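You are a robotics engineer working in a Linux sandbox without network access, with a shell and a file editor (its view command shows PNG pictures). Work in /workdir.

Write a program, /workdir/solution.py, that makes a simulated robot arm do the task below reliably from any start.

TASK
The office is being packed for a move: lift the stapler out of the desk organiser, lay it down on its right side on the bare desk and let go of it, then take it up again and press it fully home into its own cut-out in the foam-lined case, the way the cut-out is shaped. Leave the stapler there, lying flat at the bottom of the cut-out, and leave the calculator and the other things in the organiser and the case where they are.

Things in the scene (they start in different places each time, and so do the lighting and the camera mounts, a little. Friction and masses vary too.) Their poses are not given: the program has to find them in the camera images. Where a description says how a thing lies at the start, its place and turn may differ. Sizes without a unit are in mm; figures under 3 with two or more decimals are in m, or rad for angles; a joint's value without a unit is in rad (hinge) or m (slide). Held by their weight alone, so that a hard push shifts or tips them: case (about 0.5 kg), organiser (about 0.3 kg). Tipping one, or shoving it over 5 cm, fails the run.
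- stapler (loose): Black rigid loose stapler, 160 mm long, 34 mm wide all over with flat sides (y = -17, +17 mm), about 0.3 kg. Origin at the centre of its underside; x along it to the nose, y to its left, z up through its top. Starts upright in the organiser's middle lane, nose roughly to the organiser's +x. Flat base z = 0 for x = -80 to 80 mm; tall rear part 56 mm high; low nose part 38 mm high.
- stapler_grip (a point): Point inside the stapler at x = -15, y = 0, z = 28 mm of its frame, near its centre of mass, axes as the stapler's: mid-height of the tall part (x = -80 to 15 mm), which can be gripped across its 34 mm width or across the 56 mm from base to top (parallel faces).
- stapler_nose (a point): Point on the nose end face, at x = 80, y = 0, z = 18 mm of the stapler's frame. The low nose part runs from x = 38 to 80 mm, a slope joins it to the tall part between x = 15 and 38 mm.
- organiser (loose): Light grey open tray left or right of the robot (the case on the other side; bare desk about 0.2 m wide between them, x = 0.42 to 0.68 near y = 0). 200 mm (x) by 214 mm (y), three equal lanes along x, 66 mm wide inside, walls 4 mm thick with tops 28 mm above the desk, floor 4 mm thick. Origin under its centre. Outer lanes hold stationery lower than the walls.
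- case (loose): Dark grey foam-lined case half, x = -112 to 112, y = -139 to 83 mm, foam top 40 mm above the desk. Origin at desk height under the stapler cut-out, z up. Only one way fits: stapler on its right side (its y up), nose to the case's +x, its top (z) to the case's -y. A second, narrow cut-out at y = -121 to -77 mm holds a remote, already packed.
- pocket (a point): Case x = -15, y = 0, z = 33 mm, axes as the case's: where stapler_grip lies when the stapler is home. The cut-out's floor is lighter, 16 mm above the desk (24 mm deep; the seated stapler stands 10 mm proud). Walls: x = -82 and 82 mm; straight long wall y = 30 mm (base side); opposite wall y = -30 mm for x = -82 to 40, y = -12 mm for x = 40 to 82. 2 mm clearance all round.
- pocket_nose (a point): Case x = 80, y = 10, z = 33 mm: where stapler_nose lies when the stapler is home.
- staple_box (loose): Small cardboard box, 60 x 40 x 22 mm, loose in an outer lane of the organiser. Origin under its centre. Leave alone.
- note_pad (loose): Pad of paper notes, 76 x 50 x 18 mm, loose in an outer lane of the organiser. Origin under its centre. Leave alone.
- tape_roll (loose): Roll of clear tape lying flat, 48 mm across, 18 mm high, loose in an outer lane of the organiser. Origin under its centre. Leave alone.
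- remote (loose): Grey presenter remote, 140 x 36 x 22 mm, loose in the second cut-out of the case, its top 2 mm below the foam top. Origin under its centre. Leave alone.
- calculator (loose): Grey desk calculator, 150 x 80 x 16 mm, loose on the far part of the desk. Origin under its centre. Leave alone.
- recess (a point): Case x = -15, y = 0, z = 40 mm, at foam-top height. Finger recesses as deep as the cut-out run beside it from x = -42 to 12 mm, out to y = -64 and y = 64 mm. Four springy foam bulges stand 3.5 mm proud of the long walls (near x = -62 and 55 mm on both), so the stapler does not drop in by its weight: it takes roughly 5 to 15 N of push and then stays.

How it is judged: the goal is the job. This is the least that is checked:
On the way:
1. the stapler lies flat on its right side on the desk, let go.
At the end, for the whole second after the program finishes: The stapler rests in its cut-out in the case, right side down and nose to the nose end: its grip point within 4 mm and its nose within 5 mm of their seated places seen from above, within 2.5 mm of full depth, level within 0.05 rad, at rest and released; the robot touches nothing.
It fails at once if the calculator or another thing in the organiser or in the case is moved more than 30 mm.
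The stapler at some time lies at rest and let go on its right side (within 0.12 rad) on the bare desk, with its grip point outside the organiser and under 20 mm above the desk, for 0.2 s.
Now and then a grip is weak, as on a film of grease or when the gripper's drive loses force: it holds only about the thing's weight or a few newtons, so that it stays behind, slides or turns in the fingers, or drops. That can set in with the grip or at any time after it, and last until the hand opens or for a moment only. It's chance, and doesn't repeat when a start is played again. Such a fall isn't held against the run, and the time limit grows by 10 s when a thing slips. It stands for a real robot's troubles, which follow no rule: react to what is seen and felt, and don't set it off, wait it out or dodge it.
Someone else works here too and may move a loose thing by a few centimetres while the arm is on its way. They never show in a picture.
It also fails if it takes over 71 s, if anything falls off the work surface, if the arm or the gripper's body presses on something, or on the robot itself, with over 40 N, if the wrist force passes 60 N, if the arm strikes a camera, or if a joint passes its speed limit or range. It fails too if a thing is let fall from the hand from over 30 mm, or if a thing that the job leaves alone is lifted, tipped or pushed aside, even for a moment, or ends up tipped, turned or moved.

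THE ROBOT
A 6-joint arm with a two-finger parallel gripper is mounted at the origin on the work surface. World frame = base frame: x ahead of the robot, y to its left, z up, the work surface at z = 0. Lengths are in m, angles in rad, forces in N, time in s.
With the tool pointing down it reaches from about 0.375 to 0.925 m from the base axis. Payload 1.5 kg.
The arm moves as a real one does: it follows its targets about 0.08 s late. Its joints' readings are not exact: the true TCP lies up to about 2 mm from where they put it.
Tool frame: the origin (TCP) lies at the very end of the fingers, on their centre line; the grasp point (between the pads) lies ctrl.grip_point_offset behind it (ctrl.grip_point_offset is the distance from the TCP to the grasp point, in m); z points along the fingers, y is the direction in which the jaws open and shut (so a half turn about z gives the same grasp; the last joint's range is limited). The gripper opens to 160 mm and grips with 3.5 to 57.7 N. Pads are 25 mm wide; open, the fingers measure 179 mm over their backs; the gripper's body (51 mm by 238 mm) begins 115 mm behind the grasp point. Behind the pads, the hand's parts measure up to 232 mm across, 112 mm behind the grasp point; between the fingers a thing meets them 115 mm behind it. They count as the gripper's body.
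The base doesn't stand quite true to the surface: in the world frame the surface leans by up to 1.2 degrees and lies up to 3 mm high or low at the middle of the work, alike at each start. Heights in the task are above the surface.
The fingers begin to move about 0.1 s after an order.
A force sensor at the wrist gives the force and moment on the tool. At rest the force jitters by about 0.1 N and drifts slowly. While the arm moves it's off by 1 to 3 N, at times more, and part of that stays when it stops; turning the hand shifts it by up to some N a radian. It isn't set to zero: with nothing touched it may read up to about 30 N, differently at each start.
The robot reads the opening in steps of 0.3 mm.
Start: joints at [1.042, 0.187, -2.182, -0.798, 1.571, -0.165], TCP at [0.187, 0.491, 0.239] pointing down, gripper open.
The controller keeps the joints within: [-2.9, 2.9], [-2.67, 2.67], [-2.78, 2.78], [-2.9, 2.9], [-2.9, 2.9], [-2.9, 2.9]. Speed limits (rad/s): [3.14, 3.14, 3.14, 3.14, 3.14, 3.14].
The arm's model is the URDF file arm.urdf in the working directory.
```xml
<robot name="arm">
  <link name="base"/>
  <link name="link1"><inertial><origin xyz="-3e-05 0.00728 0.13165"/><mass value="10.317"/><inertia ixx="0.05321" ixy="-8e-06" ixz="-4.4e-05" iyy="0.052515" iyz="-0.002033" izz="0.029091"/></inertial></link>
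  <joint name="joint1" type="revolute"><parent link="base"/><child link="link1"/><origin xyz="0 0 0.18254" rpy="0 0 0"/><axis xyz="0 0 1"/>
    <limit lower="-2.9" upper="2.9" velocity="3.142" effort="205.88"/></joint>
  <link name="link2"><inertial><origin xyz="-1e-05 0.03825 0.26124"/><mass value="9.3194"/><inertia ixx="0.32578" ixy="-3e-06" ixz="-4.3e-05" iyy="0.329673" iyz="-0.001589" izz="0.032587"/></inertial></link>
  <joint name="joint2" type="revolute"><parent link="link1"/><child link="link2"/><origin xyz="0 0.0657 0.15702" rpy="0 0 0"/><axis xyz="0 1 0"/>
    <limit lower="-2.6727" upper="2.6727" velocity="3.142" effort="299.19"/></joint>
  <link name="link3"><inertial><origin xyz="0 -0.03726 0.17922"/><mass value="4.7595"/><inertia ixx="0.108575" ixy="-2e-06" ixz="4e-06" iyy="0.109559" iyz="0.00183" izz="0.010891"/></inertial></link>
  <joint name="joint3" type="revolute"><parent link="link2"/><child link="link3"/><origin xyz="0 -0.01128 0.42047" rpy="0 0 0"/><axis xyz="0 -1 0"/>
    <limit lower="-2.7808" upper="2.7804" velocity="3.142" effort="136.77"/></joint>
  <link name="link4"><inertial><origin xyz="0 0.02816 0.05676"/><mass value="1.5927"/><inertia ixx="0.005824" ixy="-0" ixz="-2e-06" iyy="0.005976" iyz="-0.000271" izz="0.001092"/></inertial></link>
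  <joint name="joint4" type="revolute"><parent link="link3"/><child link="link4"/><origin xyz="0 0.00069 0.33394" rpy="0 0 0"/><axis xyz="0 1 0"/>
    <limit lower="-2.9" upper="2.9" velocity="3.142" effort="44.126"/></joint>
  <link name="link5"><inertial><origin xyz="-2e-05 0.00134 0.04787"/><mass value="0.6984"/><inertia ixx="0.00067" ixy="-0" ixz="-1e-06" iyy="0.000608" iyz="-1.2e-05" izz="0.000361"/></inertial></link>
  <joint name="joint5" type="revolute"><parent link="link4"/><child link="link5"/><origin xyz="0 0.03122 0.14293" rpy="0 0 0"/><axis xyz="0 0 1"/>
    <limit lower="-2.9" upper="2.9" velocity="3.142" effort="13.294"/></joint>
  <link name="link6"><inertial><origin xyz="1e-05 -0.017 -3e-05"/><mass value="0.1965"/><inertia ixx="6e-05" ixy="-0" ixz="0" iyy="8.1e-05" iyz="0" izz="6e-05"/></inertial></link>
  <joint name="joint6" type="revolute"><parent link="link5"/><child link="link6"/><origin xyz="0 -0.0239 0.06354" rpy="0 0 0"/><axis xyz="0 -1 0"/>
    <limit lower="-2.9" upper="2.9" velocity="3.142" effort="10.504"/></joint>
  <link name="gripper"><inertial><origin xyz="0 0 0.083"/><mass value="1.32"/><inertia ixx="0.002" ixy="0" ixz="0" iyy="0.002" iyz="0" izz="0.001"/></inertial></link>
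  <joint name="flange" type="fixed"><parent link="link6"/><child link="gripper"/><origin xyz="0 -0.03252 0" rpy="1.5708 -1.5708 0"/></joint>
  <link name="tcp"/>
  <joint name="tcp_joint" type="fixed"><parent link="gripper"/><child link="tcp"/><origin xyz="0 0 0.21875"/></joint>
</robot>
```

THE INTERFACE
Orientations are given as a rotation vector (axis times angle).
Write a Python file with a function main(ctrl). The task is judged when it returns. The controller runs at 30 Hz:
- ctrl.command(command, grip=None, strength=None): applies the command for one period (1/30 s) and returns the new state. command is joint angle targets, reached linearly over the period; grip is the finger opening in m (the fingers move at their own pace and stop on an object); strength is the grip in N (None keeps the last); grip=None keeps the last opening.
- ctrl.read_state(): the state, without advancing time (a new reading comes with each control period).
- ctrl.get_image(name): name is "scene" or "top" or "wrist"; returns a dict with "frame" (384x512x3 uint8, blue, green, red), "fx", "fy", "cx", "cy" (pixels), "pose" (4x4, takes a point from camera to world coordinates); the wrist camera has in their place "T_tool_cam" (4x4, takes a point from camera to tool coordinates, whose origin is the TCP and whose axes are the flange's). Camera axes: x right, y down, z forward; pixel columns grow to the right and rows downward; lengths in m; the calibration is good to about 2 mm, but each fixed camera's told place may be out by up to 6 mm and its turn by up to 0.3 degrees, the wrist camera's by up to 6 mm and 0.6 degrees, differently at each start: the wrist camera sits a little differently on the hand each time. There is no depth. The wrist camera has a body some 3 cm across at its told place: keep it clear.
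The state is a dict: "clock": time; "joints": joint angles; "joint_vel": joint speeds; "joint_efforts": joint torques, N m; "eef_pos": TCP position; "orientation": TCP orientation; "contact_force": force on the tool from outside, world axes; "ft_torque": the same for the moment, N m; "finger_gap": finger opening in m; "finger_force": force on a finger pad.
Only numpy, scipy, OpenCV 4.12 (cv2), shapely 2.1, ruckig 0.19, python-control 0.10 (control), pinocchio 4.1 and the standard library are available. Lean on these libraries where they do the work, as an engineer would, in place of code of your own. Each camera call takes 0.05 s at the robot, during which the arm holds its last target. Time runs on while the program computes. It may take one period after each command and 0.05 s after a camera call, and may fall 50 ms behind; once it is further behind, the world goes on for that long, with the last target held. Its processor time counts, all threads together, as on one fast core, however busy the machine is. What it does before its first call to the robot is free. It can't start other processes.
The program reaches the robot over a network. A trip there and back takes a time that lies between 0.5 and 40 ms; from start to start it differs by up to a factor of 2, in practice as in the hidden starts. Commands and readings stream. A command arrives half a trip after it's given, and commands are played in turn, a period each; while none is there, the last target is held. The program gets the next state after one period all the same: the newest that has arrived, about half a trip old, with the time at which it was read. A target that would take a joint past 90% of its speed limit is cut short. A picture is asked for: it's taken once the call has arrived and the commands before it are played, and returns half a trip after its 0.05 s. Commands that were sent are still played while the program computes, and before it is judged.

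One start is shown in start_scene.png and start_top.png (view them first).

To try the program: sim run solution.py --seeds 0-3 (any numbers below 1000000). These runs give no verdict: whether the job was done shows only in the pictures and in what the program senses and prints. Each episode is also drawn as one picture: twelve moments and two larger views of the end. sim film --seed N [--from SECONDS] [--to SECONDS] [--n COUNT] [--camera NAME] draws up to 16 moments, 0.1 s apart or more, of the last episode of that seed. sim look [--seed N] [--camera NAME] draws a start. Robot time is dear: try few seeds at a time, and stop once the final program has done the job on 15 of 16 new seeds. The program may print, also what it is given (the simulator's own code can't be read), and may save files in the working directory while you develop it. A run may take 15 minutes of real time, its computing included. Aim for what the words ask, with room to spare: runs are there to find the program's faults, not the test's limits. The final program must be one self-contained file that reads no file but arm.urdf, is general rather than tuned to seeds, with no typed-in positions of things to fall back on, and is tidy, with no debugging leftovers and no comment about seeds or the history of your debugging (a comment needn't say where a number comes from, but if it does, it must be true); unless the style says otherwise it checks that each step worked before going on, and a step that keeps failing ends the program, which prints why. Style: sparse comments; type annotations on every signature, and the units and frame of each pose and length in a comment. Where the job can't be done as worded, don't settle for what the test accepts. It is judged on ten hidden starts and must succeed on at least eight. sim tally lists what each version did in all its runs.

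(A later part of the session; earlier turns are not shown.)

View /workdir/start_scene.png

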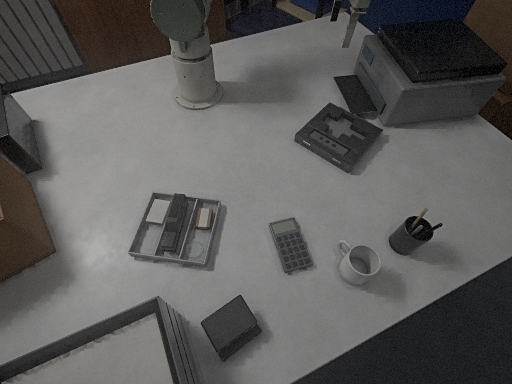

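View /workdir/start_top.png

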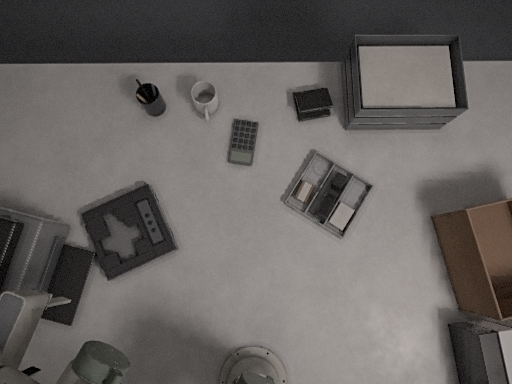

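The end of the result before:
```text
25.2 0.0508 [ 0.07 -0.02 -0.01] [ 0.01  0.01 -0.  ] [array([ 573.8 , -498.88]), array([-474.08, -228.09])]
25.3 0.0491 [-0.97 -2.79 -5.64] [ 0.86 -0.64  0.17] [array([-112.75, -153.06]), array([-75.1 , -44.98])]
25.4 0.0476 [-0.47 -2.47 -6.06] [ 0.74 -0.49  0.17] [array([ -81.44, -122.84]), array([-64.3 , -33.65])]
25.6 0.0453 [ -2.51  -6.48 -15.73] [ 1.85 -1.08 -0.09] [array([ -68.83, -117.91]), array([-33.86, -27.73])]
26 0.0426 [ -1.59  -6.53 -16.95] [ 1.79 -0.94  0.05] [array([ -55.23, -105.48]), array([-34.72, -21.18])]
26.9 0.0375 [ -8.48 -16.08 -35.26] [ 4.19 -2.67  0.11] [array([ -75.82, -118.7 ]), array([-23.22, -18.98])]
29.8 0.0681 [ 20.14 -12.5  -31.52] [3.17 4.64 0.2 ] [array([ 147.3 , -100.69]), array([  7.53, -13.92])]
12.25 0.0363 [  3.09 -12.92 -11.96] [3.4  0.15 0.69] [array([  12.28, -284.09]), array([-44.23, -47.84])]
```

```bash
cd /workdir; cat > solution.py <<'E'
"""Moves the stapler from the organiser, by way of the desk, into its cut-out in the case.

Lengths are in m and angles in rad unless marked. A pose is a 4x4 matrix that takes points from
the thing's own frame to the world frame, unless another frame is named.
"""
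from __future__ import annotations

from dataclasses import dataclass
from itertools import product
from typing import Any, Sequence

import cv2
import numpy as np
import pinocchio as pin
from ruckig import InputParameter, Ruckig, Trajectory
from scipy.interpolate import CubicSpline
from scipy.ndimage import map_coordinates
from scipy.optimize import least_squares

Array = np.ndarray
MM = 1e-3
DEG = np.pi / 180
X, Y, Z = np.eye(3)


class Failure(Exception):
    """The job cannot go on."""


class Setback(Exception):
    """A step did not work; the stapler has to be let go and found again."""


# Geometry

def shift(x: float = 0.0, y: float = 0.0, z: float = 0.0) -> Array:
    pose = np.eye(4)
    pose[:3, 3] = x, y, z
    return pose


def turn(rotvec: Array) -> Array:
    pose = np.eye(4)
    pose[:3, :3] = pin.exp3(np.asarray(rotvec, float))
    return pose


def inv(pose: Array) -> Array:
    return np.linalg.inv(pose)


def apply(pose: Array, points: Array) -> Array:
    return points @ pose[:3, :3].T + pose[:3, 3]


def unit(vectors: Array) -> Array:
    return vectors / (np.linalg.norm(vectors, axis=-1, keepdims=True) + 1e-12)


def heading(pose: Array) -> float:
    return float(np.arctan2(pose[1, 0], pose[0, 0]))


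def tilt(pose: Array) -> float:
    return float(np.arccos(np.clip(pose[2, 2], -1, 1)))


def levelled(pose: Array) -> Array:
    """The frame with the pose's origin and heading, and z straight up."""
    return shift(*pose[:3, 3]) @ turn(Z * heading(pose))


def apart(one: Array, other: Array) -> float:
    """Distance between two poses' origins, seen from above."""
    return float(np.linalg.norm((one - other)[:2, 3]))


def box(x0: float, x1: float, y0: float, y1: float) -> Array:
    """Anticlockwise corners in m of a rectangle given in mm."""
    return np.array([[x0, y0], [x1, y0], [x1, y1], [x0, y1]]) * MM


def at_height(corners: Array, z: float) -> Array:
    return np.column_stack([corners, np.full(len(corners), z)])


def symmetric(span: float, step: float) -> Array:
    count = round(span / step)
    return np.arange(-count, count + 1) * step


def slack(*errors: float) -> Array:
    """Three expected shifts given in mm and three turns given in degrees, in m and rad."""
    return np.array(errors) * np.repeat([MM, DEG], 3)


# Edge models. A row holds a point (m, the thing's frame), the edge's direction, the direction to
# its lighter side, the normals of its two faces (the second is zero for a mark on a flat face),
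# and its radius of rounding (m).

def edge(a: Array, b: Array, light: Array, face: Array, other: Array = np.zeros(3),
         radius: float = 0.0, spacing: float = 4 * MM) -> Array:
    steps = np.linspace(0, 1, max(int(np.linalg.norm(b - a) / spacing), 2) + 1)[1:-1]
    rest = np.concatenate([unit(b - a), unit(light), face, other, [radius]])
    return np.column_stack([a + steps[:, None] * (b - a), np.tile(rest, (len(steps), 1))])


def prism(section: Array, depth: Array, radii: Sequence[float], spacing: float) -> Array:
    """Outline of a dark prism; its section runs anticlockwise about the vector depth."""
    axis, rows = unit(depth), []
    ends = np.roll(section, -1, axis=0)
    sides = unit(np.cross(ends - section, axis))
    for a, b, side, last, radius in zip(section, ends, sides, np.roll(sides, 1, axis=0), radii):
        rows += [edge(a, b, side - axis, side, -axis, radius, spacing),
                 edge(a + depth, b + depth, side + axis, side, axis, radius, spacing),
                 edge(a, a + depth, side + last, side, last, radius, spacing)]
    return np.vstack(rows)


def patch(points: Array, face: Array, spacing: float) -> Array:
    """Border of a flat area: dark if points run anticlockwise about face, otherwise light."""
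    return np.vstack([edge(a, b, np.cross(b - a, face), face, spacing=spacing)
                      for a, b in zip(points, np.roll(points, -1, axis=0))])


def pad_edges(gap: float) -> Array:
    """The tip and rear edges of the two black finger pads, tool frame."""
    rows = []
    for side, behind_face in ((-1, (0.5, 1.0)), (1, (0.9, 1.2))):  # mm
        tip, rear = (side * (gap / 2 + d * MM) * Y for d in behind_face)
        half = 11.5 * MM * X
        rows += [edge(tip - half, tip + half, -side * Y, -Z, spacing=MM),
                 edge(rear - half, rear - half - 61 * MM * Z, -X, -Z, spacing=2 * MM)]
    return np.vstack(rows)


def stapler_marks() -> Array:
    """The steel magazine and hinge pin on each side and the inlay on top, stapler frame."""
    rows = [patch(at_height(box(-70.2, -0.4, -12.5, 12.5), 56.1 * MM), Z, 1.5 * MM)]
    angles = np.arange(16) * np.pi / 8
    for side in (-1, 1):
        corner = np.array([-34.5, 17 * side, 24.8]) * MM
        ring = np.column_stack([np.cos(angles), 0 * angles, side * np.sin(angles)])
        rows += [edge(corner, corner + 112 * MM * X, -Z, side * Y),
                 edge(corner, corner - 7 * MM * Z, X, side * Y, spacing=MM),
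                 patch((np.array([-65.6, 17.2 * side, 30.2]) + 6 * ring) * MM, side * Y, 2 * MM)]
    return np.vstack(rows)


def stapler_outline() -> Array:
    """The stapler's black body as it looks, with the jaws' mouth left out; stapler frame."""
    profile = np.array([[-79.6, 0], [-79.6, 56], [12.8, 56], [35.9, 38], [79.7, 38], [79.7, 26],
                        [79.7, 8], [79.7, 0]])  # mm: x, z
    rows = prism(np.insert(profile, 1, -16.8, axis=1) * MM, 33.6 * MM * Y,
                 np.array([3, 3, 0, 3, 3, 3, 3, 3]) * MM, 4 * MM)
    nose = np.vstack([edge(np.array([79.7, 16.8 * s, a]) * MM, np.array([79.7, 16.8 * s, b]) * MM,
                           X + s * Y, X, s * Y, 3 * MM, MM)
                      for s in (-1, 1) for a, b in ((1, 8), (26, 36))])
    mouth = (rows[:, 0] > 79 * MM) & (np.abs(rows[:, 5]) > 0.9)
    return np.vstack([rows[~mouth], nose])


MARKS = stapler_marks()
STAPLER = np.vstack([stapler_outline(), MARKS])
STAPLER_CORNERS = np.array([(x, y, z) for y in (-17, 17) for x, z in (
    (-80, 0), (-80, 56), (15, 56), (80, 38), (80, 0))]) * MM
CASE_PLAN = box(-112, 112, -139, 83)
CUT_OUT = np.array([[-82, -30], [-82, 30], [-42, 30], [-42, 64], [12, 64], [12, 30], [82, 30],
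                    [82, -12], [40, -12], [40, -30], [12, -30], [12, -64], [-42, -64],
                    [-42, -30]]) * MM  # clockwise, case frame
REMOTE = box(-70, 70, -117, -81)[::-1]
CASE = prism(at_height(CASE_PLAN, 0.0), 35.3 * MM * Z, [0.0] * 4, 5 * MM)  # up to the shell's rim
CASE_MARKED = np.vstack([CASE, patch(at_height(CUT_OUT, 28 * MM), Z, 5 * MM),
                         patch(at_height(REMOTE, 38 * MM), Z, 5 * MM)])
ORGANISER_PLAN = box(-100, 100, -107, 107)
LANES = [box(-96, 96, y - 33, y + 33) for y in (-70, 0, 70)]
ORGANISER = np.vstack([patch(at_height(lane, 28 * MM), Z, 8 * MM) for lane in LANES])
CASE_SHADES = [(CASE_PLAN, 0), (CUT_OUT, 150), (REMOTE, 150)]
ORGANISER_SHADES = [(ORGANISER_PLAN, 215), (LANES[1], 140), (box(-82, 82, -20, 20), 0)]

CELL = 4 * MM  # of the desk map, whose columns run along world x and rows along world y
MAP_ORIGIN = np.array([0.1, -0.64])
MAP_CELLS = MAP_ORIGIN + CELL * np.stack(np.meshgrid(np.arange(220), np.arange(320)), -1)


# Vision

@dataclass
class Fit:
    pose: Array
    support: float  # share of the model's points in view that lie on an edge in the picture


class View:
    """A picture, with the camera's pose and the parts of it that are hidden."""

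    def __init__(self, shot: dict[str, Any], camera: Array) -> None:
        gray = shot["frame"].mean(axis=2, dtype=np.float32)
        self.log = np.log(gray + 15)
        self.smooth = cv2.GaussianBlur(gray, (0, 0), 0.8)
        self.focal = np.array([shot["fx"], shot["fy"]], np.float32)
        self.centre = np.array([shot["cx"], shot["cy"]], np.float32)
        self.camera = camera
        self.from_world = inv(camera)
        self.clear = np.zeros(gray.shape, np.uint8)
        self.clear[4:-4, 4:-4] = 1

    def pixels(self, points: Array) -> Array:
        local = apply(self.from_world, points)
        return local[..., :2] / np.maximum(local[..., 2:], 0.01) * self.focal + self.centre

    def index(self, pixels: Array) -> Array:
        rows, columns = self.clear.shape
        nearest = (pixels + 0.5).astype(np.int32)
        return nearest[..., 1].clip(0, rows - 1) * columns + nearest[..., 0].clip(0, columns - 1)

    def hide(self, points: Array) -> None:
        hull = cv2.convexHull(self.pixels(points).round().astype(np.int32))
        cv2.fillConvexPoly(self.clear, hull, 0)
        cv2.polylines(self.clear, [hull], True, 0, 8)

    def hide_hand(self, tool: Array, gap: float) -> None:
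        inner = gap / 2 / MM
        for side in (-1, 1):
            tip = at_height(box(-12, 12, side * inner, side * (inner + 9)), 0.0)
            root = at_height(box(-14, 14, side * inner, side * (inner + 14)), -125 * MM)
            self.hide(apply(tool, np.vstack([tip, root])))
            self.hide(apply(tool, at_height(box(-24, 24, side * inner, side * 120), -123 * MM)))
        self.hide(apply(tool, at_height(box(-20, 20, -120, 120), -126 * MM)))

    def outline(self, model: Array, pose: Array) -> tuple[Array, Array]:
        """The edge points that show (world), and unit pixel directions to their lighter side."""
        rays = unit(model[:, :3] - (inv(pose) @ self.camera)[:3, 3])
        facing, behind = (rays * model[:, 9:12]).sum(1), (rays * model[:, 12:15]).sum(1)
        keep = np.where(model[:, 12:15].any(1), facing * behind < 0, facing < -0.55)
        points, along, light, one, other, radius = np.split(model[keep], [3, 6, 9, 12, 15], axis=1)
        across = unit(np.cross(along, rays[keep]))
        across *= np.sign((across * light).sum(1, keepdims=True))
        inset = (one + other) / (1 + (one * other).sum(1, keepdims=True))
        points = points + radius * (across - inset)
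        here, ahead, aside = (self.pixels(apply(pose, points + d * MM)) for d in (0, along, across))
        normals = unit((ahead - here)[:, ::-1] * [1, -1])
        normals *= np.sign((normals * (aside - here)).sum(1, keepdims=True))
        return apply(pose, points), normals

    def search(self, model: Array, pose: Array, frame: Array, spans: Sequence[float],
               angle: float, step: float) -> tuple[Array, float]:
        """Best pose and its score on a grid: shifts along frame's x and y, turns about its z."""
        distance = np.linalg.norm(frame[:3, 3] - self.camera[:3, 3])
        blur = max(0.6 * step * self.focal[0] / distance, 1.0)
        soft = cv2.GaussianBlur(self.log, (0, 0), blur)
        du, dv = ((cv2.Sobel(soft, cv2.CV_32F, *d) * np.float32(2 * blur) * self.clear).ravel()
                  for d in ((1, 0), (0, 1)))
        grid = np.stack(np.meshgrid(*(symmetric(s, step) for s in spans)), -1).reshape(-1, 2)
        moves = grid @ frame[:3, :2].T
        local_moves = (moves @ self.camera[:3, :3]).astype(np.float32)[:, None]
        stride = int(np.ceil(step / (2.5 * MM) - 1e-6))
        best = (pose, -np.inf)
        for a in symmetric(angle, step / 0.07):
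            turned = frame @ turn(Z * a) @ inv(frame) @ pose
            points, normals = self.outline(model, turned)
            local = apply(self.from_world, points[::stride]).astype(np.float32) + local_moves
            normals = normals[::stride].astype(np.float32)
            at = self.index(local[..., :2] / local[..., 2:] * self.focal + self.centre)
            scores = np.tanh(du[at] * normals[:, 0] + dv[at] * normals[:, 1]).mean(1)
            if scores.max() > best[1]:
                best = (shift(*moves[scores.argmax()]) @ turned, float(scores.max()))
        return best

    def score(self, model: Array, pose: Array) -> float:
        return self.search(model, pose, pose, (0.0, 0.0), 0.0, MM)[1]

    def snap(self, pixels: Array, normals: Array, reach: float) -> tuple[Array, Array]:
        """Offsets (pixels) along the normals to the steepest rise, and whether there is one."""
        offsets = np.arange(-reach - 1, reach + 1.1, 0.5)
        taps = (pixels[:, None, None] + offsets[:, None, None] * normals[:, None, None]
                + np.array([[-2.0], [0.0], [2.0]]) * (normals[:, ::-1] * [1, -1])[:, None, None])
        profile = map_coordinates(self.smooth, [taps[..., 1], taps[..., 0]], order=1).mean(2)
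        rise = profile[:, 2:] ** 1.5 - profile[:, :-2] ** 1.5  # the power offsets the gamma's bias
        peak = rise[:, 1:-1].argmax(1) + 1
        rows = np.arange(len(peak))
        a, b, c = (rise[rows, peak + k] for k in (-1, 0, 1))
        found = (b >= a) & (b >= c) & (profile[rows, peak + 2] - profile[rows, peak] > 1.5)
        return offsets[peak + 1] + 0.25 * (a - c) / np.minimum(a - 2 * b + c, -1e-6), found

    def refine(self, model: Array, pose: Array, frame: Array, errors: Array,
               reaches: Sequence[float] = (5, 3, 2)) -> Fit:
        """Fits the edges; errors are those expected of pose along and about frame's axes."""
        into_frame = inv(frame)

        def motion(x: Array) -> Array:
            return frame @ shift(*x[:3] * errors[:3]) @ turn(x[3:] * errors[3:]) @ into_frame

        def misses(x: Array) -> Array:
            return ((self.pixels(apply(motion(x), base)) - targets) * normals).sum(1)

        def residuals(x: Array) -> Array:
            scaled = misses(x) * 4 / reach
            return np.append(np.sign(scaled) * np.sqrt(np.log1p(scaled ** 2) * 40 / len(base)), x)

        x, support = np.zeros(6), 0.0
        for reach in reaches:
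            points, normals = self.outline(model, motion(x) @ pose)
            pixels = self.pixels(points)
            seen = self.clear.ravel()[self.index(pixels)] > 0
            offsets, found = self.snap(pixels, normals, reach)
            use = seen & found
            if use.sum() < 15:
                return Fit(pose, 0.0)
            base, normals = apply(inv(motion(x)), points[use]), normals[use]
            targets = pixels[use] + offsets[use, None] * normals
            x = least_squares(residuals, x, ftol=1e-4, max_nfev=12).x
            support = float((np.abs(misses(x)) < 1).sum() / seen.sum())
        return Fit(motion(x) @ pose, support)

    def plan_view(self, height: float) -> Array:
        """Log brightness on the desk map's cells at the given world height."""
        pixels = self.pixels(at_height(MAP_CELLS.reshape(-1, 2), height))
        pixels = pixels.reshape(MAP_CELLS.shape).astype(np.float32)
        return cv2.remap(self.log, pixels, None, cv2.INTER_LINEAR, borderMode=cv2.BORDER_REPLICATE)


def paint(canvas: Array, cells: Array, shade: int) -> None:
    cv2.fillPoly(canvas, [(cells * 16).round().astype(np.int32)], shade, cv2.LINE_AA, 4)


def find_from_above(view: View, name: str, shades: Sequence[tuple[Array, int]], model: Array,
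                    allowed: Array) -> Array:
    """Pose of a thing on the desk: matched by its shaded areas, then chosen by its edges."""
    half = int(max(np.linalg.norm(corners, axis=1).max() for corners, _ in shades) / CELL)
    plan = cv2.copyMakeBorder(view.plan_view(35 * MM), *[half] * 4, cv2.BORDER_REPLICATE)
    matches = []
    for yaw in np.arange(-180, 180, 5) * DEG:
        template = np.full((2 * half + 1,) * 2, 255, np.uint8)
        for corners, shade in shades:
            paint(template, corners @ turn(Z * yaw)[:2, :2].T / CELL + half, shade)
        scores = cv2.matchTemplate(plan, template.astype(np.float32), cv2.TM_CCOEFF_NORMED)
        mask = allowed.astype(np.uint8)
        for _ in range(2):
            _, score, _, (column, row) = cv2.minMaxLoc(scores, mask)
            matches.append((score, shift(*MAP_CELLS[row, column]) @ turn(Z * yaw)))
            cv2.circle(mask, (column, row), 20, 0, -1)
    matches.sort(key=lambda match: -match[0])
    pose, score = best_of([view.search(model, p, p, (10 * MM, 10 * MM), 3 * DEG, 2.5 * MM)
                           for _, p in matches[:40]])
    if score < 0.25:
        raise Failure(f"cannot see the {name}")
    return pose


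def best_of(results: Sequence[tuple]) -> tuple:
    return max(results, key=lambda result: result[-1])


# The arm

PERIOD = 1 / 30  # s
FULL_OPENING = 0.16
GRIP_FORCE = 55.0  # N
JOINT_RANGE = np.array([2.87, 2.64, 2.75, 2.87, 2.87, 2.87])
SENSOR_TO_TCP = 0.21875 * Z  # tool frame


class Arm:
    """Motion, touch and wrist pictures. Goals are poses of the tool."""

    def __init__(self, ctrl: Any) -> None:
        self.model = pin.buildModelFromUrdf("arm.urdf")
        self.data = self.model.createData()
        self.frame = self.model.getFrameId("tcp")
        self.ctrl = ctrl
        self.state = ctrl.read_state()
        self.joints = np.array(self.state["joints"])  # the last target
        self.opening = FULL_OPENING
        self.mount = np.eye(4)  # wrist camera, tool frame
        self.held_width = 0.0
        self.lost_at: Array | None = None  # tool pose at which the fingers shut on nothing

    def forward(self, joints: Array) -> Array:
        pin.framesForwardKinematics(self.model, self.data, np.asarray(joints, float))
        return self.data.oMf[self.frame].homogeneous.copy()

    def inverse(self, goal: Array, joints: Array) -> Array:
        for _ in range(20):
            error = pin.log6(pin.SE3(inv(self.forward(joints)) @ goal)).vector
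            if np.abs(error).max() < 1e-6 and (np.abs(joints) < JOINT_RANGE).all():
                return joints
            jacobian = pin.computeFrameJacobian(self.model, self.data, joints, self.frame)
            joints = joints + np.linalg.lstsq(jacobian, error, rcond=1e-4)[0]
        raise Failure(f"cannot reach {goal[:3, 3].round(3)}")

    @property
    def tool(self) -> Array:
        return self.forward(self.state["joints"])

    @property
    def target(self) -> Array:
        return self.forward(self.joints)

    @property
    def gap(self) -> float:
        return self.state["finger_gap"]

    @property
    def wrench(self) -> Array:
        """Force (N) and moment (N m) at the wrist, world axes."""
        return np.concatenate([self.state["contact_force"], self.state["ft_torque"]])

    def step(self, joints: Array) -> None:
        self.joints = joints
        self.state = self.ctrl.command(joints, grip=self.opening, strength=GRIP_FORCE)
        if self.lost_at is None and self.gap < self.held_width - 6 * MM:
            self.lost_at = self.tool

    def rest(self, periods: int) -> Array:
        """Holds still; returns the mean wrench."""
        readings = []
        for _ in range(periods):
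            self.step(self.joints)
            readings.append(self.wrench)
        return np.mean(readings, axis=0)

    def settle(self, tolerance: float = 2 * MM) -> None:
        calm = 0
        for _ in range(30):
            before = self.tool[:3, 3]
            self.step(self.joints)
            now = self.tool[:3, 3]
            still = np.linalg.norm(now - before) < 0.25 * MM
            calm = calm + 1 if still and np.linalg.norm(now - self.target[:3, 3]) < tolerance else 0
            if calm == 2:
                return

    def path_to(self, goal: Array) -> CubicSpline:
        """Joint angles over 0..1 along a path that is straight in polar coordinates."""
        poses = (self.target, goal)
        ends = [np.array([np.arctan2(p[1, 3], p[0, 3]), np.hypot(*p[:2, 3]), p[2, 3]])
                for p in poses]
        first, last = (turn(-Z * end[0])[:3, :3] @ p[:3, :3] for end, p in zip(ends, poses))
        spin = pin.log3(first.T @ last)
        stations, knots = np.linspace(0, 1, 16), [self.joints]
        for s in stations[1:]:
            azimuth, radius, z = ends[0] + s * (ends[1] - ends[0])
            pose = shift(radius, 0, z)
            pose[:3, :3] = first @ pin.exp3(s * spin)
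            knots.append(self.inverse(turn(Z * azimuth) @ pose, knots[-1]))
        return CubicSpline(stations, knots)

    def move(self, goal: Array, speed: float = 0.45, guard: float = np.inf) -> None:
        """Moves at up to speed (m/s); backs off if the force changes by more than guard (N)."""
        path = self.path_to(goal)
        length = np.linalg.norm(goal[:3, 3] - self.target[:3, 3]) + 1e-4
        sweep = np.abs(path(path.x, 1)).max() + 1e-4
        limits = InputParameter(1)
        limits.target_position = [1.0]
        limits.max_velocity = [min(speed / length, 1.6 / sweep)]
        limits.max_acceleration = [min(1.0 / length, 4.0 / sweep)]
        limits.max_jerk = [limits.max_acceleration[0] * 6]
        timing = Trajectory(1)
        Ruckig(1).calculate(limits, timing)
        bias, trail = self.wrench, [self.joints]
        lag = 3 * PERIOD if np.isfinite(guard) else 0.0
        for t in np.arange(PERIOD, timing.duration + lag + PERIOD, PERIOD):
            trail.append(path(timing.at_time(min(t, timing.duration))[0][0]))
            self.step(trail[-1])
            if np.linalg.norm((self.wrench - bias)[:3]) > guard:
                for joints in trail[-4:-12:-1]:
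                    self.step(joints)
                raise Setback("the hand met something on its way")

    def rise_to(self, z: float) -> None:
        if z > self.target[2, 3] + MM:
            self.move(shift(z=z - self.target[2, 3]) @ self.target)

    def push(self, down: Array, travel: float, force: float, speed: float, bias: Array) -> bool:
        """Advances along down (world) at up to speed (m/s); True once it meets force (N)."""
        start, done, steer = self.target, 0.0, np.zeros(3)
        origin = self.tool[:3, 3]
        while done < travel and self.lost_at is None:
            load = -float((self.wrench - bias)[:3] @ down)
            if load > force:
                return True
            done += speed * PERIOD * np.clip(1.3 - load / force, 0.3, 1.0)
            drift = self.tool[:3, 3] - origin  # the arm gives way sideways under load
            steer = np.clip(steer - 0.12 * (drift - (drift @ down) * down), -4 * MM, 4 * MM)
            self.step(self.inverse(shift(*down * done + steer) @ start, self.joints))
        return False

    def pressure_point(self, wrench: Array) -> Array:
        """Where a push along the fingers acts: x and y in the tool frame."""
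        force, moment = wrench.reshape(2, 3) @ self.tool[:3, :3]
        moment = moment - np.cross(SENSOR_TO_TCP, force)
        return np.array([-moment[1], moment[0]]) / force[2]

    def fingers(self, opening: float) -> None:
        """Opens or shuts the fingers and waits until they stop."""
        self.opening, self.held_width, self.lost_at = opening, 0.0, None
        self.rest(5)
        for _ in range(40):
            before = self.gap
            self.rest(2)
            if abs(self.gap - before) < 0.5 * MM:
                return

    def calibrate(self) -> bool:
        """Finds the wrist camera's mount from the open finger pads."""
        shot = self.ctrl.get_image("wrist")
        told = np.array(shot["T_tool_cam"])
        view, pads = View(shot, told), pad_edges(self.gap)
        pose, _ = view.search(pads, np.eye(4), np.eye(4), (8 * MM, 8 * MM), 0.0, MM)
        fit = view.refine(pads, pose, told, slack(6, 6, 6, 0.25, 0.25, 0.5), (6, 3, 2))
        self.mount = inv(fit.pose) @ told
        return fit.support > 0.88

    def look(self) -> View:
        self.settle()
        shot = self.ctrl.get_image("wrist")
        self.state = self.ctrl.read_state()
        view = View(shot, self.tool @ self.mount)
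        view.hide_hand(self.tool, self.gap)
        return view


# The job

DOWN = turn(X * np.pi)  # the tool pointing down, its x along the world's
VIEW_HEIGHT = 0.16  # of the TCP above the desk, for a view of the whole case or organiser
CARRY_HEIGHT = 0.06  # of the stapler's lowest point above the desk
WALL_TOP, FOAM_TOP = 28 * MM, 40 * MM  # above the desk
CUT_OUT_DEPTH = 24 * MM
GRIP_POINT = shift(-15 * MM, 0, 28 * MM)  # stapler frame
SEATED = shift(0, 28 * MM, 33 * MM) @ turn(X * np.pi / 2)  # stapler, case frame
ROLL = 45 * DEG  # well past the stapler's balance point, with the hand still clear of the desk
ACROSS_JAWS = turn(X * np.pi / 2)  # tool frame: x and y lie in the pads' plane
RECOGNISED = 0.4  # least edge score of a stapler that is really there


@dataclass(frozen=True)
class Stance:
    """A way for the stapler to lie, and how it is gripped from above when it does."""
    roll: float  # about the stapler's x
    width: float  # between the fingers
    height: float
    fingertips: float  # height of the TCP above the stapler's underside

    def resting(self, spot: Array) -> Array:
        """The stapler's pose with its grip point over the origin of a frame on the ground."""
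        return spot @ shift(z=self.height / 2) @ turn(X * self.roll) @ inv(GRIP_POINT)

    def spot(self, stapler: Array) -> Array:
        return stapler @ inv(self.resting(np.eye(4)))

    def in_hand(self) -> Array:
        """The stapler's pose in the tool frame."""
        return inv(shift(z=self.fingertips) @ DOWN) @ self.resting(np.eye(4))


UPRIGHT = Stance(0.0, 34 * MM, 56 * MM, 31 * MM)
RIGHT_SIDE = Stance(np.pi / 2, 56 * MM, 34 * MM, 7 * MM)
LEFT_SIDE = Stance(-np.pi / 2, 56 * MM, 34 * MM, 7 * MM)


def lowest(stapler: Array) -> float:
    return float(apply(stapler, STAPLER_CORNERS)[:, 2].min())


def displacement(one: Array, other: Array) -> float:
    """How far the stapler's corners are apart in two poses, at most."""
    return float(np.linalg.norm(apply(one - other, STAPLER_CORNERS), axis=1).max())


def above(pose: Array, height: float) -> Array:
    """The tool pointing down at a height over a frame, with that frame's heading."""
    return levelled(pose) @ shift(z=height) @ DOWN


def over(spot: Array, thing: Array, plan: Array, margin: float) -> bool:
    point = (inv(thing) @ spot)[:2, 3]
    return bool(((point > plan.min(0) - margin) & (point < plan.max(0) + margin)).all())


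class Job:
    def __init__(self, ctrl: Any) -> None:
        self.arm = Arm(ctrl)
        self.stance = UPRIGHT
        self.stapler = np.eye(4)  # where it was last seen or is thought to lie
        self.held = np.eye(4)  # stapler, tool frame
        self.aim = np.zeros(2)  # correction learnt by touch, along the case's x and y
        self.laid = False
        view = self.top_view()
        radius = np.linalg.norm(MAP_CELLS, axis=2)
        allowed = (radius > 0.35) & (radius < 0.9)
        self.case = find_from_above(view, "case", CASE_SHADES, CASE_MARKED, allowed)
        allowed &= np.linalg.norm(MAP_CELLS - self.case[:2, 3], axis=2) > 0.2
        self.organiser = find_from_above(view, "organiser", ORGANISER_SHADES, ORGANISER, allowed)
        if self.organiser[0, 0] < 0:
            self.organiser = self.organiser @ turn(Z * np.pi)
        soft = cv2.GaussianBlur(view.plan_view(10 * MM), (0, 0), 1.0)
        slope = np.hypot(cv2.Sobel(soft, cv2.CV_32F, 1, 0), cv2.Sobel(soft, cv2.CV_32F, 0, 1)) / 8
        self.bare = (slope < 0.035).astype(np.uint8)  # desk map: 1 where the picture has no edge

    def say(self, text: str) -> None:
        print(f"{self.arm.state['clock']:5.1f} s: {text}")

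    def top_view(self) -> View:
        shot = self.arm.ctrl.get_image("top")
        return View(shot, np.array(shot["pose"]))

    def free_spot(self) -> Array:
        """A frame on the bare desk with room for the stapler and, on its right, for the hand."""
        case, score = self.top_view().search(CASE_MARKED, self.case, self.case, (0.06, 0.06),
                                             15 * DEG, 4 * MM)
        if score > 0.5 and apart(case, self.case) > 12 * MM:
            self.case = case
        bare = self.bare.copy()
        for pose, plan in ((self.case, CASE_PLAN), (self.organiser, ORGANISER_PLAN)):
            paint(bare, (apply(pose, at_height(plan, 0.0))[:, :2] - MAP_ORIGIN) / CELL, 0)
        room = cv2.distanceTransform(bare, cv2.DIST_L2, 5) * CELL
        needed = np.array([*product(range(-65, 96, 20), (-35, 0, 35)), (0, 60),
                           *product((-30, 30), range(-190, -60, 20))]) * MM  # spot frame
        places = MAP_CELLS[::2, ::2].reshape(-1, 2)
        radius = np.linalg.norm(places, axis=1)
        places = places[(radius > 0.41) & (radius < 0.62) & (np.abs(places[:, 1]) < 0.2)]
        options = []
        for yaw in np.arange(0, 141, 10) * DEG:
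            points = places[:, None] + needed @ turn(Z * yaw)[:2, :2].T
            cells = ((points - MAP_ORIGIN) / CELL).round().astype(int)
            clearance = room[cells[..., 1], cells[..., 0]].min(1)
            merit = (np.minimum(clearance, 0.06) - 0.004 * abs(yaw - 60 * DEG)
                     - 0.03 * np.linalg.norm(places - [0.5, 0], axis=1))
            leans_inward = np.arctan2(places[:, 1], places[:, 0]) > yaw + 10 * DEG
            k = np.where(leans_inward, -np.inf, merit).argmax()
            options.append((shift(*places[k]) @ turn(Z * yaw), clearance[k], merit[k]))
        spot, clearance, _ = best_of(options)
        if clearance < CELL:
            raise Failure("there is no room on the desk to lay the stapler down")
        return spot

    # Finding things

    def spot_in_lane(self, view: View) -> tuple[Array, float]:
        lane = self.organiser @ shift(z=4 * MM)
        pose, _ = best_of([view.search(STAPLER, lane @ turn(Z * yaw), lane, (24 * MM, 18 * MM),
                                       10 * DEG, 1.5 * MM) for yaw in (0, np.pi)])
        pose = view.refine(STAPLER, pose, pose, slack(3, 3, 1.5, 0.3, 0.3, 2), (3, 2)).pose
        return pose, view.score(STAPLER, pose)

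    def find_in_organiser(self) -> bool:
        arm = self.arm
        for _ in range(3):
            arm.move(above(self.organiser @ shift(-10 * MM), VIEW_HEIGHT))
            view, guess = arm.look(), levelled(self.organiser)
            pose, _ = view.search(ORGANISER, guess, guess, (0.07, 0.07), 25 * DEG, 4 * MM)
            pose, _ = view.search(ORGANISER, pose, pose, (4 * MM, 4 * MM), 2 * DEG, MM)
            fit = view.refine(ORGANISER, pose, pose, slack(5, 5, 6, 0.8, 0.8, 2))
            self.organiser = fit.pose
            if apart(fit.pose, guess) < 25 * MM and fit.support > 0.5:
                pose, score = self.spot_in_lane(view)
                if score > RECOGNISED:
                    self.stance, self.stapler = UPRIGHT, pose
                return score > RECOGNISED
        return False

    def polish(self, view: View, stance: Stance, pose: Array,
               errors: Array) -> tuple[Stance, Array, float]:
        pose, _ = view.search(STAPLER, pose, levelled(stance.spot(pose)), (6 * MM, 6 * MM),
                              4 * DEG, 1.5 * MM)
        pose = view.refine(STAPLER, pose, stance.spot(pose), errors).pose
        return stance, pose, view.score(STAPLER, pose)

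    def spot_anywhere(self, view: View, centre: Array) -> tuple[Stance, Array, float]:
        """Tries each way the stapler can lie, on each surface near a frame on the desk."""
        heights = [0.0]
        if over(centre, self.organiser, ORGANISER_PLAN, 0.08):
            heights += [WALL_TOP / 2, WALL_TOP]
        if over(centre, self.case, CASE_PLAN, 0.08):
            heights += [FOAM_TOP / 2, FOAM_TOP]
        rough = []
        for stance, height in product((UPRIGHT, RIGHT_SIDE, LEFT_SIDE), heights):
            spot = centre @ shift(z=height)
            rough.append((stance, *view.search(STAPLER, stance.resting(spot), spot, (0.1, 0.1),
                                               50 * DEG, 5.5 * MM)))
        rough.sort(key=lambda result: -result[-1])
        loose = slack(5, 5, 10, 5, 5, 3)
        best = best_of([self.polish(view, stance, pose, loose) for stance, pose, _ in rough[:4]])
        if len(heights) == 1 and best[2] > 0.7:
            return best
        leans = [turn(X * roll * DEG) @ turn(Y * pitch * DEG)
                 for roll, pitch in product((-20, 0, 20), (-12, 0, 12))]
        return best_of([best] + [
            self.polish(view, stance, stance.resting(stance.spot(pose) @ lean), loose)
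            for (stance, pose, _), lean in product(rough[:2], leans)])

    def find_nearby(self, wide: bool) -> None:
        """Finds the stapler near where it is thought to lie."""
        arm = self.arm
        arm.opening = FULL_OPENING
        for attempt in range(3):
            spot = levelled(self.stance.spot(self.stapler))
            if not wide and attempt == 0:
                arm.move(above(spot @ shift(10 * MM), 0.11))
                view = arm.look()
                pose, _ = view.search(STAPLER, self.stance.resting(spot), spot, (0.05, 0.05),
                                      20 * DEG, 3.5 * MM)
                stance, pose, score = self.polish(view, self.stance, pose,
                                                  slack(3, 3, 3, 0.7, 0.7, 2))
                least = 0.6
            else:
                spot[2, 3] = 0.0
                arm.move(above(spot, VIEW_HEIGHT + 0.04 * (attempt + 1)))
                stance, pose, score = self.spot_anywhere(arm.look(), spot)
                least = RECOGNISED
            if score > least:
                self.stance, self.stapler = stance, pose
                return
        raise Failure("cannot find the stapler")

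    def find_case(self, view: View) -> bool:
        """Updates the case's pose; True if it is well seen and near where it was thought to be."""
        guess = self.case
        pose, score = view.search(CASE, guess, guess, (0.06, 0.06), 20 * DEG, 4 * MM)
        fit = view.refine(CASE, pose, pose, slack(5, 5, 6, 0.8, 0.8, 2), (8, 4, 2))
        if score > 0.15:
            self.case = fit.pose
        return fit.support > 0.6 and apart(fit.pose, guess) < 12 * MM

    def find_in_cut_out(self) -> bool:
        """Looks down on the case; True if the stapler lies within the cut-out's walls."""
        arm = self.arm
        arm.opening = FULL_OPENING
        for _ in range(2):
            arm.move(above(self.case, VIEW_HEIGHT))
            view = arm.look()
            if self.find_case(view):
                break
        starts = [self.case @ shift(z=z * MM) @ turn(Y * pitch * DEG) @ SEATED
                  for z, pitch in ((0, 0), (10, 0), (20, 0), (10, -8), (10, 8))]
        _, self.stapler, score = best_of([
            self.polish(view, RIGHT_SIDE, pose, slack(3, 3, 4, 1, 2, 2)) for pose in starts])
        offset = inv(self.case @ SEATED @ GRIP_POINT) @ self.stapler @ GRIP_POINT
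        return (score > 0.25 and np.hypot(offset[0, 3], offset[2, 3]) < 4 * MM
                and offset[1, 3] < 17 * MM and np.linalg.norm(pin.log3(offset[:3, :3])) < 6 * DEG)

    # Handling the stapler

    def check_hold(self) -> None:
        if self.arm.lost_at is not None:
            self.stapler = self.arm.lost_at @ self.held
            raise Setback("the stapler slipped out of the fingers")

    def gauge(self, view: View) -> float:
        """Measures how the stapler sits in the hand; returns how far it has shifted there."""
        self.check_hold()
        tool, before = self.arm.tool, self.held
        errors = slack(2, 0.7, 1.5, 0.3, 1, 0.4)
        near = view.refine(STAPLER, tool @ before, tool, errors)
        pose, _ = view.search(STAPLER, tool @ shift(z=8 * MM) @ before,
                              tool @ shift(z=-10 * MM) @ ACROSS_JAWS, (12 * MM, 16 * MM),
                              28 * DEG, 2 * MM)
        far = view.refine(STAPLER, pose, tool, errors * [1, 1, 2, 1, 2, 1])
        slipped = view.score(STAPLER, far.pose) > view.score(STAPLER, near.pose) + 0.06
        self.held = inv(tool) @ (far if slipped else near).pose
        return displacement(self.held, before)

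    def put_down(self, spot: Array) -> None:
        """Lowers the stapler on to a frame and lets go."""
        arm = self.arm
        self.stapler = self.stance.resting(spot)
        goal = self.stapler @ inv(self.held)
        arm.move(shift(z=max(arm.target[2, 3] - goal[2, 3], 0.04)) @ goal, 0.3)
        self.check_hold()
        arm.move(shift(z=12 * MM) @ goal, 0.05, guard=7)
        arm.push(-Z, 24 * MM, 4.0, 0.015, arm.rest(4))
        self.let_go()

    def let_go(self) -> None:
        arm = self.arm
        arm.fingers(self.stance.width + 16 * MM)
        arm.rise_to(min(arm.target[2, 3] + 0.06, VIEW_HEIGHT))

    def pick(self) -> None:
        arm, stance = self.arm, self.stance
        self.held = stance.in_hand()
        clear_above = shift(z=stance.fingertips - stance.height - 18 * MM)
        arm.opening = stance.width + 30 * MM
        arm.move(self.stapler @ inv(self.held) @ clear_above)
        view = arm.look()
        fit = view.refine(STAPLER, self.stapler, stance.spot(self.stapler),
                          slack(2, 2, 1, 0.3, 0.3, 1))
        if view.score(STAPLER, fit.pose) < 0.3:
            raise Setback("the stapler is no longer where it was seen")
        self.stapler = fit.pose
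        arm.move(self.stapler @ inv(self.held), 0.07, guard=9)
        arm.settle()
        arm.fingers(0.0)
        if abs(arm.gap - stance.width) > 3 * MM or arm.state["finger_force"] < GRIP_FORCE / 2:
            raise Setback("the fingers have no firm hold")
        arm.held_width = stance.width
        arm.rise_to(arm.target[2, 3] + max(CARRY_HEIGHT - lowest(self.stapler), 0.035))
        if self.gauge(arm.look()) > 7 * MM:
            self.put_down(stance.spot(self.stapler))
            raise Setback("the stapler shifted in the fingers as it was lifted")

    def carry_to(self, spot: Array) -> None:
        """Brings the stapler over a frame on the desk; sets it down there if it has slipped."""
        arm = self.arm
        arm.move(self.stance.resting(spot @ shift(z=CARRY_HEIGHT)) @ inv(self.held), 0.3)
        if self.gauge(arm.look()) > 7 * MM:
            self.put_down(spot)
            raise Setback("the stapler shifted in the fingers as it was carried")

    def lay_down(self) -> None:
        """Leans the upright stapler on its right bottom edge and lowers it on one finger."""
        arm, spot = self.arm, self.free_spot()
        self.carry_to(spot)
        pivot = spot @ shift(y=28 * MM)
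        leaning = turn(X * ROLL) @ shift(15 * MM, 17 * MM)  # stapler, pivot frame
        arm.move(pivot @ shift(z=30 * MM) @ leaning @ inv(self.held))
        self.stance, self.stapler = RIGHT_SIDE, RIGHT_SIDE.resting(spot)
        self.check_hold()
        arm.move(pivot @ shift(z=9 * MM) @ leaning @ inv(self.held), 0.05, guard=8)
        touched = arm.push(-Z, 22 * MM, 3.5, 0.012, arm.rest(4))
        self.check_hold()
        if not touched:
            raise Failure("did not feel the desk under the stapler")
        arm.rest(3)
        desk = (arm.tool @ self.held @ inv(leaning))[2, 3]
        pivot, gap = shift(z=desk) @ pivot, 50 * MM
        self.stapler = shift(z=desk) @ self.stapler

        def cradle(roll: float, lean: float, back: float = 0.0) -> Array:
            """The tool with the stapler's top edge resting just behind the lower fingertip."""
            top_edge = apply(turn(X * roll), 56 * MM * Z) - back * Y
            return pivot @ shift(*top_edge) @ turn(X * lean) @ DOWN @ shift(y=-gap / 2, z=7 * MM)

        arm.fingers(gap)
        arm.move(cradle(58 * DEG, 42 * DEG), 0.06, guard=15)
        arm.move(cradle(72 * DEG, 37 * DEG), 0.05, guard=15)
        arm.move(cradle(72 * DEG, 37 * DEG, 16 * MM), 0.04)
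        arm.move(shift(z=0.04) @ cradle(72 * DEG, 37 * DEG, 24 * MM))

    def marks_in_hand(self, view: View) -> Array:
        """Pose (tool frame) from the steel parts alone, which show against any background."""
        tool = self.arm.tool
        return inv(tool) @ view.refine(MARKS, tool @ self.held, tool,
                                       slack(4, 1, 0.1, 0.01, 0.01, 0.5), (8, 4, 2)).pose

    def insert(self) -> None:
        """Carries the stapler to the case, pushes it into the cut-out and lets go."""
        arm = self.arm
        reference = self.marks_in_hand(arm.look())
        arm.rise_to(arm.target[2, 3] + self.case[2, 3] + FOAM_TOP + 30 * MM
                    - lowest(arm.target @ self.held))
        for _ in range(6):
            # Held this far forward, the camera sees the case's front edge.
            hover = levelled(self.case) @ shift(32 * MM, 0, CUT_OUT_DEPTH + 34 * MM) @ SEATED
            arm.move(hover @ inv(self.held), 0.3)
            view = arm.look()
            self.check_hold()
            if displacement(self.marks_in_hand(view), reference) > 2 * MM:
                spot = self.free_spot()
                arm.move(RIGHT_SIDE.resting(spot @ shift(z=0.08)) @ inv(self.held), 0.3)
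                self.gauge(arm.look())
                self.put_down(spot)
                raise Setback("the stapler shifted in the fingers on the way to the case")
            view.hide(apply(arm.tool @ self.held, STAPLER_CORNERS))
            if self.find_case(view) and self.push_in():
                self.stapler = self.case @ SEATED
                return self.let_go()
        raise Failure("cannot line the stapler up with the cut-out")

    def push_in(self) -> bool:
        """False if the stapler catches on the foam's top; it is then lifted clear again."""
        arm, down = self.arm, -self.case[:3, 2]
        seated = self.case @ shift(*self.aim) @ SEATED @ inv(self.held)
        start = shift(*-down * (CUT_OUT_DEPTH + 5 * MM)) @ seated
        arm.move(shift(*-down * 9 * MM) @ start, 0.2)
        arm.move(start, 0.04, guard=8)
        arm.settle(0.5 * MM)
        self.check_hold()
        bias = arm.rest(2)
        if arm.push(down, 12 * MM, 4.0, 0.012, bias):
            depth = CUT_OUT_DEPTH - (seated - arm.tool)[:3, 3] @ down
            if depth < 2.5 * MM:
                x, y = arm.pressure_point(arm.rest(3) - bias)
                if -45 * MM < x < 70 * MM:
                    self.aim[1] += np.sign(y) * 1.5 * MM
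                else:
                    self.aim[0] -= np.sign(x) * 2 * MM
                self.say("the stapler caught on the edge of the cut-out")
                arm.move(shift(*-down * 20 * MM) @ start)
                return False
        arm.push(down, 32 * MM, 24.0, 0.016, bias)
        self.check_hold()
        return True

    def press_home(self) -> bool:
        """Presses both ends down with the shut fingertips; True if both are at full depth."""
        arm, down = self.arm, -self.case[:3, 2]
        proud = max(apply(inv(self.case) @ self.stapler, STAPLER_CORNERS)[:, 2].max() - 0.05, 0.0)
        arm.opening, heights = 0.0, []
        for x, y in ((-50 * MM, 0.0), (50 * MM, 9 * MM)):  # case frame, between the bulges
            home = self.case @ shift(x, y, 50 * MM) @ DOWN
            clear = shift(*-down * (proud + 6 * MM)) @ home
            arm.move(shift(*-down * 7 * MM) @ clear)
            arm.move(clear, 0.04, guard=8)
            arm.settle()
            arm.push(down, proud + 22 * MM, 22.0, 0.012, arm.rest(2))
            arm.rest(3)
            heights.append((home - arm.tool)[:3, 3] @ down)
            arm.move(shift(*-down * 7 * MM) @ clear)
        self.say(f"pressed: the ends stand {np.round(np.array(heights) / MM, 1)} mm from home")
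        return bool(np.abs(heights).max() < 2.5 * MM)

    # The sequence

    def advance(self) -> bool:
        """Takes the step that suits how the stapler lies; True when it is home."""
        spot = self.stance.spot(self.stapler)
        if self.stance is LEFT_SIDE:
            raise Failure("the stapler fell on its left side, and the hand cannot turn it over")
        if self.stance is UPRIGHT:
            self.pick()
            self.lay_down()
            self.find_nearby(wide=False)
            return False
        if not self.laid and spot[2, 3] < 10 * MM and tilt(spot) < 4 * DEG:
            self.laid = True
            self.say("the stapler lies on its right side on the desk")
        if not self.laid or spot[2, 3] > 10 * MM:
            return self.return_to_desk()
        self.pick()
        self.insert()
        return self.finish()

    def return_to_desk(self) -> bool:
        if self.laid and over(self.stapler, self.case, CUT_OUT, 0.0) and self.seat():
            return True
        self.pick()
        self.put_down(self.free_spot())
        self.find_nearby(wide=False)
        return False

    def seat(self) -> bool:
        seen = self.stapler
        for _ in range(2):
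            if not self.find_in_cut_out():
                break
            if self.press_home() and self.find_in_cut_out():
                return True
        self.stapler = seen
        return False

    def finish(self) -> bool:
        if not self.seat():
            raise Setback("the stapler did not go home")
        return True

    def run(self) -> None:
        arm = self.arm
        if not arm.calibrate():
            arm.move(above(self.organiser, VIEW_HEIGHT + 0.05))
            arm.settle()
            if not arm.calibrate():
                raise Failure("cannot make out the finger pads to calibrate the wrist camera")
        if not self.find_in_organiser():
            self.stapler = self.organiser
            self.find_nearby(wide=True)
        for _ in range(8):
            try:
                if self.advance():
                    return self.say("the stapler is home")
            except Setback as setback:
                self.say(str(setback))
                self.let_go()
                self.find_again()
        raise Failure("too many setbacks")

    def find_again(self) -> None:
        spot = self.stance.spot(self.stapler)
        in_lane = self.stance is UPRIGHT and over(spot, self.organiser, LANES[1], 0.0)
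        if in_lane:
            self.arm.opening = FULL_OPENING
        if not (in_lane and self.find_in_organiser()):
            self.find_nearby(wide=abs(spot[2, 3]) > 10 * MM)


def main(ctrl: Any) -> None:
    try:
        Job(ctrl).run()
    except Failure as failure:
        print(f"stopped: {failure}")
E
cat > dev/run.py <<'E'
import numpy as np, pickle, os, sys, json, types
from scipy.spatial.transform import Rotation
S=types.ModuleType('sol'); sys.modules['sol']=S; exec(compile(open('solution.py').read(),'solution.py','exec'),S.__dict__)
def show(T): return ' '.join('%.1f'%a for a in np.r_[T[:3,3]*1e3,Rotation.from_matrix(T[:3,:3]).as_euler('xyz',degrees=True)])
CUR={}
def wrap(cls,name,post):
    f=getattr(cls,name)
    def g(self,*a,**k):
        CUR['job' if cls is S.Job else 'x']=self; CUR['in']=name; CUR[name]=CUR['spy'].now if 'spy' in CUR else 0
        r=f(self,*a,**k); print('   [%.1f %s]'%(CUR['spy'].now,name),post(self,a,r)); return r
    setattr(cls,name,g)
rf=S.View.refine
def refine(self,*a,**k):
    r=rf(self,*a,**k); CUR['sup']=r.support; return r
S.View.refine=refine
wrap(S.Arm,'calibrate',lambda s,a,r:'%s %.2f'%(show(s.mount),CUR['sup']))
wrap(S.Job,'spot_in_lane',lambda s,a,r:'%s | %.2f | org %s'%(show(r[0]),r[1],show(s.organiser)))
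wrap(S.Job,'free_spot',lambda s,a,r:show(r))
wrap(S.Job,'gauge',lambda s,a,r:'%s d=%.1f sc %.2f F=%.0f'%(show(s.held),r*1e3,a[0].score(S.STAPLER,s.arm.tool@s.held),s.arm.state['finger_force']))
wrap(S.Job,'marks_in_hand',lambda s,a,r:'%s %.2f'%(show(r),CUR['sup']))
wrap(S.Job,'find_case',lambda s,a,r:'%s %.2f %s'%(show(s.case),CUR['sup'],r))
wrap(S.Job,'find_nearby',lambda s,a,r:'%.1f %s'%(s.stance.roll,show(s.stance.spot(s.stapler))))
wrap(S.Job,'spot_anywhere',lambda s,a,r:'%.1f %s %.2f'%(r[0].roll,show(r[0].spot(r[1])),r[2]))
wrap(S.Job,'find_in_cut_out',lambda s,a,r:'%s %s'%(show(S.inv(s.case)@S.RIGHT_SIDE.spot(s.stapler)@S.shift(.015,0,-.016)),r))
wrap(S.Job,'push_in',lambda s,a,r:show(S.inv(s.case)@S.RIGHT_SIDE.spot(s.arm.tool@s.held)@S.shift(.015,0,-.016)))
for n in ('pick','lay_down','insert','carry_to','put_down'): wrap(S.Job,n,lambda s,a,r:'')
class Spy:
    def __init__(s,c): s.c=c; s.ims=[]; s.tr=[]; s.grip_point_offset=c.grip_point_offset; s.now=0; s.hook=None; CUR['spy']=s
    def read_state(s): return s.c.read_state()
    def command(s,q,grip=None,strength=None):
        if s.hook: grip,strength=s.hook(s,grip,strength)
        st=s.c.command(q,grip=grip,strength=strength); s.tr.append((np.array(q),grip,st)); s.now=st['clock']; return st
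    def get_image(s,n):
        im=s.c.get_image(n); s.ims.append(dict(im,name=n,s=s.c.read_state())); return im
def main(ctrl,hook=None):
    spy=Spy(ctrl); spy.hook=hook
    try: S.main(spy)
    finally:
        key=int(abs(spy.ims[0]['pose'][0,3])*1e6)%10000
        name=f'data/run_{key}.pkl'; pickle.dump(dict(ims=spy.ims,tr=spy.tr),open(name,'wb')); print(name)
E
cp data/run_8703.pkl data/first.pkl
cat > dev/t_off.py <<'E'
exec(open('dev/run.py').read()); from sol import *
sys.path.insert(0,'dev'); from collect import fk
import time
class C:
    now=0
    def __init__(s,ims): s.ims=ims; s.cur=[w for w in ims if w['name']=='wrist'][0]
    def read_state(s): return s.cur['s']
    def get_image(s,n): return s.cur if n=='wrist' else s.ims[0]
def job(f,key='ims'):
    ims=pickle.load(open(f'data/{f}.pkl','rb'))[key]; c=C(ims); CUR['spy']=c; j=Job(c); j.arm.calibrate(); j.arm.settle=lambda *a:0; j.arm.move=lambda *a,**k:0; j.arm.rise_to=lambda *a:0
    W=[w for w in ims if w['name']=='wrist']
    def look(i): c.cur=W[i]; return j.arm.look()
    return j,look,W
if __name__=='__main__':
  for f in ('col_592','col_440'):
    j,look,W=job(f,'log'); look(2); j.find_in_organiser()
  j,look,W=job('first'); look(1); t=time.time(); j.find_in_organiser(); print(time.time()-t); j.held=UPRIGHT.in_hand(); t=time.time(); j.gauge(look(2)); print(time.time()-t); j.gauge(look(3)); j.free_spot()
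  j.stance=RIGHT_SIDE; j.stapler=RIGHT_SIDE.resting(shift(.42,.03)@turn(Z*1.4)); v=look(4); j.find_nearby(False); print(v.score(STAPLER,j.stapler)); t=time.time(); j.spot_anywhere(v,shift(.42,.03)@turn(Z*1.4)); print(time.time()-t)
  j.held=RIGHT_SIDE.in_hand(); v=look(5); j.gauge(v); j.marks_in_hand(v); v=look(6); j.marks_in_hand(v); j.gauge(v); v.hide(apply(j.arm.tool@j.held,STAPLER_CORNERS)); j.find_case(v)
  j,look,W=job('tour_3998'); look(1); j.find_in_organiser(); j.held=UPRIGHT.in_hand(); j.gauge(look(4)); j.gauge(look(5)); j.gauge(look(12))
  for i in (6,7,13,14,15): j.spot_anywhere(look(i),shift(.5,-.03)@turn(Z*.9))
  j.find_case(look(20)); print(show(inv(j.case)@pickle.load(open('data/tour_3998.pkl','rb'))['marks']['foam']))
E
python3 dev/t_off.py
```

```text
   [0.0 calibrate] 69.4 3.5 -197.6 -12.1 0.1 90.3 1.00
   [0.0 spot_in_lane] 606.1 253.6 9.7 0.8 0.4 -35.0 | 0.89 | org 613.1 244.4 5.6 0.8 0.2 -33.7
   [0.0 calibrate] 71.2 -1.7 -199.5 -12.1 -0.1 89.8 0.95
   [0.0 spot_in_lane] 579.7 -212.2 4.0 0.7 -0.3 -24.5 | 0.61 | org 583.0 -214.0 -0.8 0.7 -0.4 -24.0
   [0.0 calibrate] 69.5 3.6 -197.6 -12.2 0.1 90.3 1.00
   [0.0 spot_in_lane] 606.0 253.9 9.5 0.8 0.3 -35.0 | 0.90 | org 613.1 244.6 5.6 0.8 0.2 -33.7
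0.30135488510131836
   [0.0 gauge] 14.7 -0.0 32.0 179.9 -0.3 0.1 d=1.5 sc 0.62 F=50
0.08641433715820312
   [0.0 gauge] 14.7 0.0 31.4 179.9 -0.6 -0.0 d=1.1 sc 0.60 F=50
   [0.0 free_spot] 412.0 8.0 0.0 0.0 0.0 90.0
   [0.0 find_nearby] 1.6 410.7 35.7 1.3 0.1 0.0 76.9
0.9188311100006104
   [0.0 spot_anywhere] 1.6 410.5 35.6 1.3 0.4 0.2 76.9 0.92
0.2825052738189697
   [0.0 gauge] 12.4 -28.5 -8.1 -90.4 0.8 -0.1 d=4.2 sc 0.62 F=49
   [0.0 marks_in_hand] 12.3 -28.7 -8.1 -90.4 0.8 -0.3 1.00
   [0.0 marks_in_hand] 12.7 -28.8 -8.1 -90.4 0.8 -0.0 1.00
   [0.0 gauge] 13.5 -28.7 4.8 -90.7 -2.1 -0.4 d=17.2 sc 0.46 F=49
   [0.0 find_case] 603.1 -206.1 0.1 0.2 -0.7 22.6 0.96 True
   [0.0 calibrate] 66.7 -0.9 -195.8 -12.1 0.2 90.2 1.00
   [0.0 spot_in_lane] 456.1 275.1 9.1 1.5 0.1 -36.0 | 0.72 | org 464.9 271.2 5.1 1.5 -0.1 -35.4
   [0.0 gauge] 15.0 -0.0 34.6 -180.0 -1.0 -0.0 d=5.0 sc 0.52 F=50
   [0.0 gauge] 15.1 -0.2 33.9 -179.9 -0.6 -0.2 d=1.2 sc 0.56 F=50
   [0.0 gauge] 15.4 -0.2 34.6 -179.8 0.3 -0.3 d=2.1 sc 0.52 F=50
   [0.0 spot_anywhere] 0.0 500.5 -31.0 1.4 0.4 -0.8 50.1 0.88
   [0.0 spot_anywhere] 0.0 500.1 -31.0 1.5 0.7 -0.8 50.1 0.84
   [0.0 spot_anywhere] 1.6 497.5 -29.0 1.3 -1.1 -0.8 48.9 0.96
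   [0.0 spot_anywhere] 1.6 497.4 -29.0 1.2 -0.9 -0.4 48.9 0.97
   [0.0 spot_anywhere] 1.6 497.3 -29.1 1.2 -1.4 -0.6 48.9 0.94
   [0.0 find_case] 540.0 -342.0 -2.6 0.8 -0.6 3.7 0.92 True
59.8 -48.7 40.2 179.2 0.5 1.4
```

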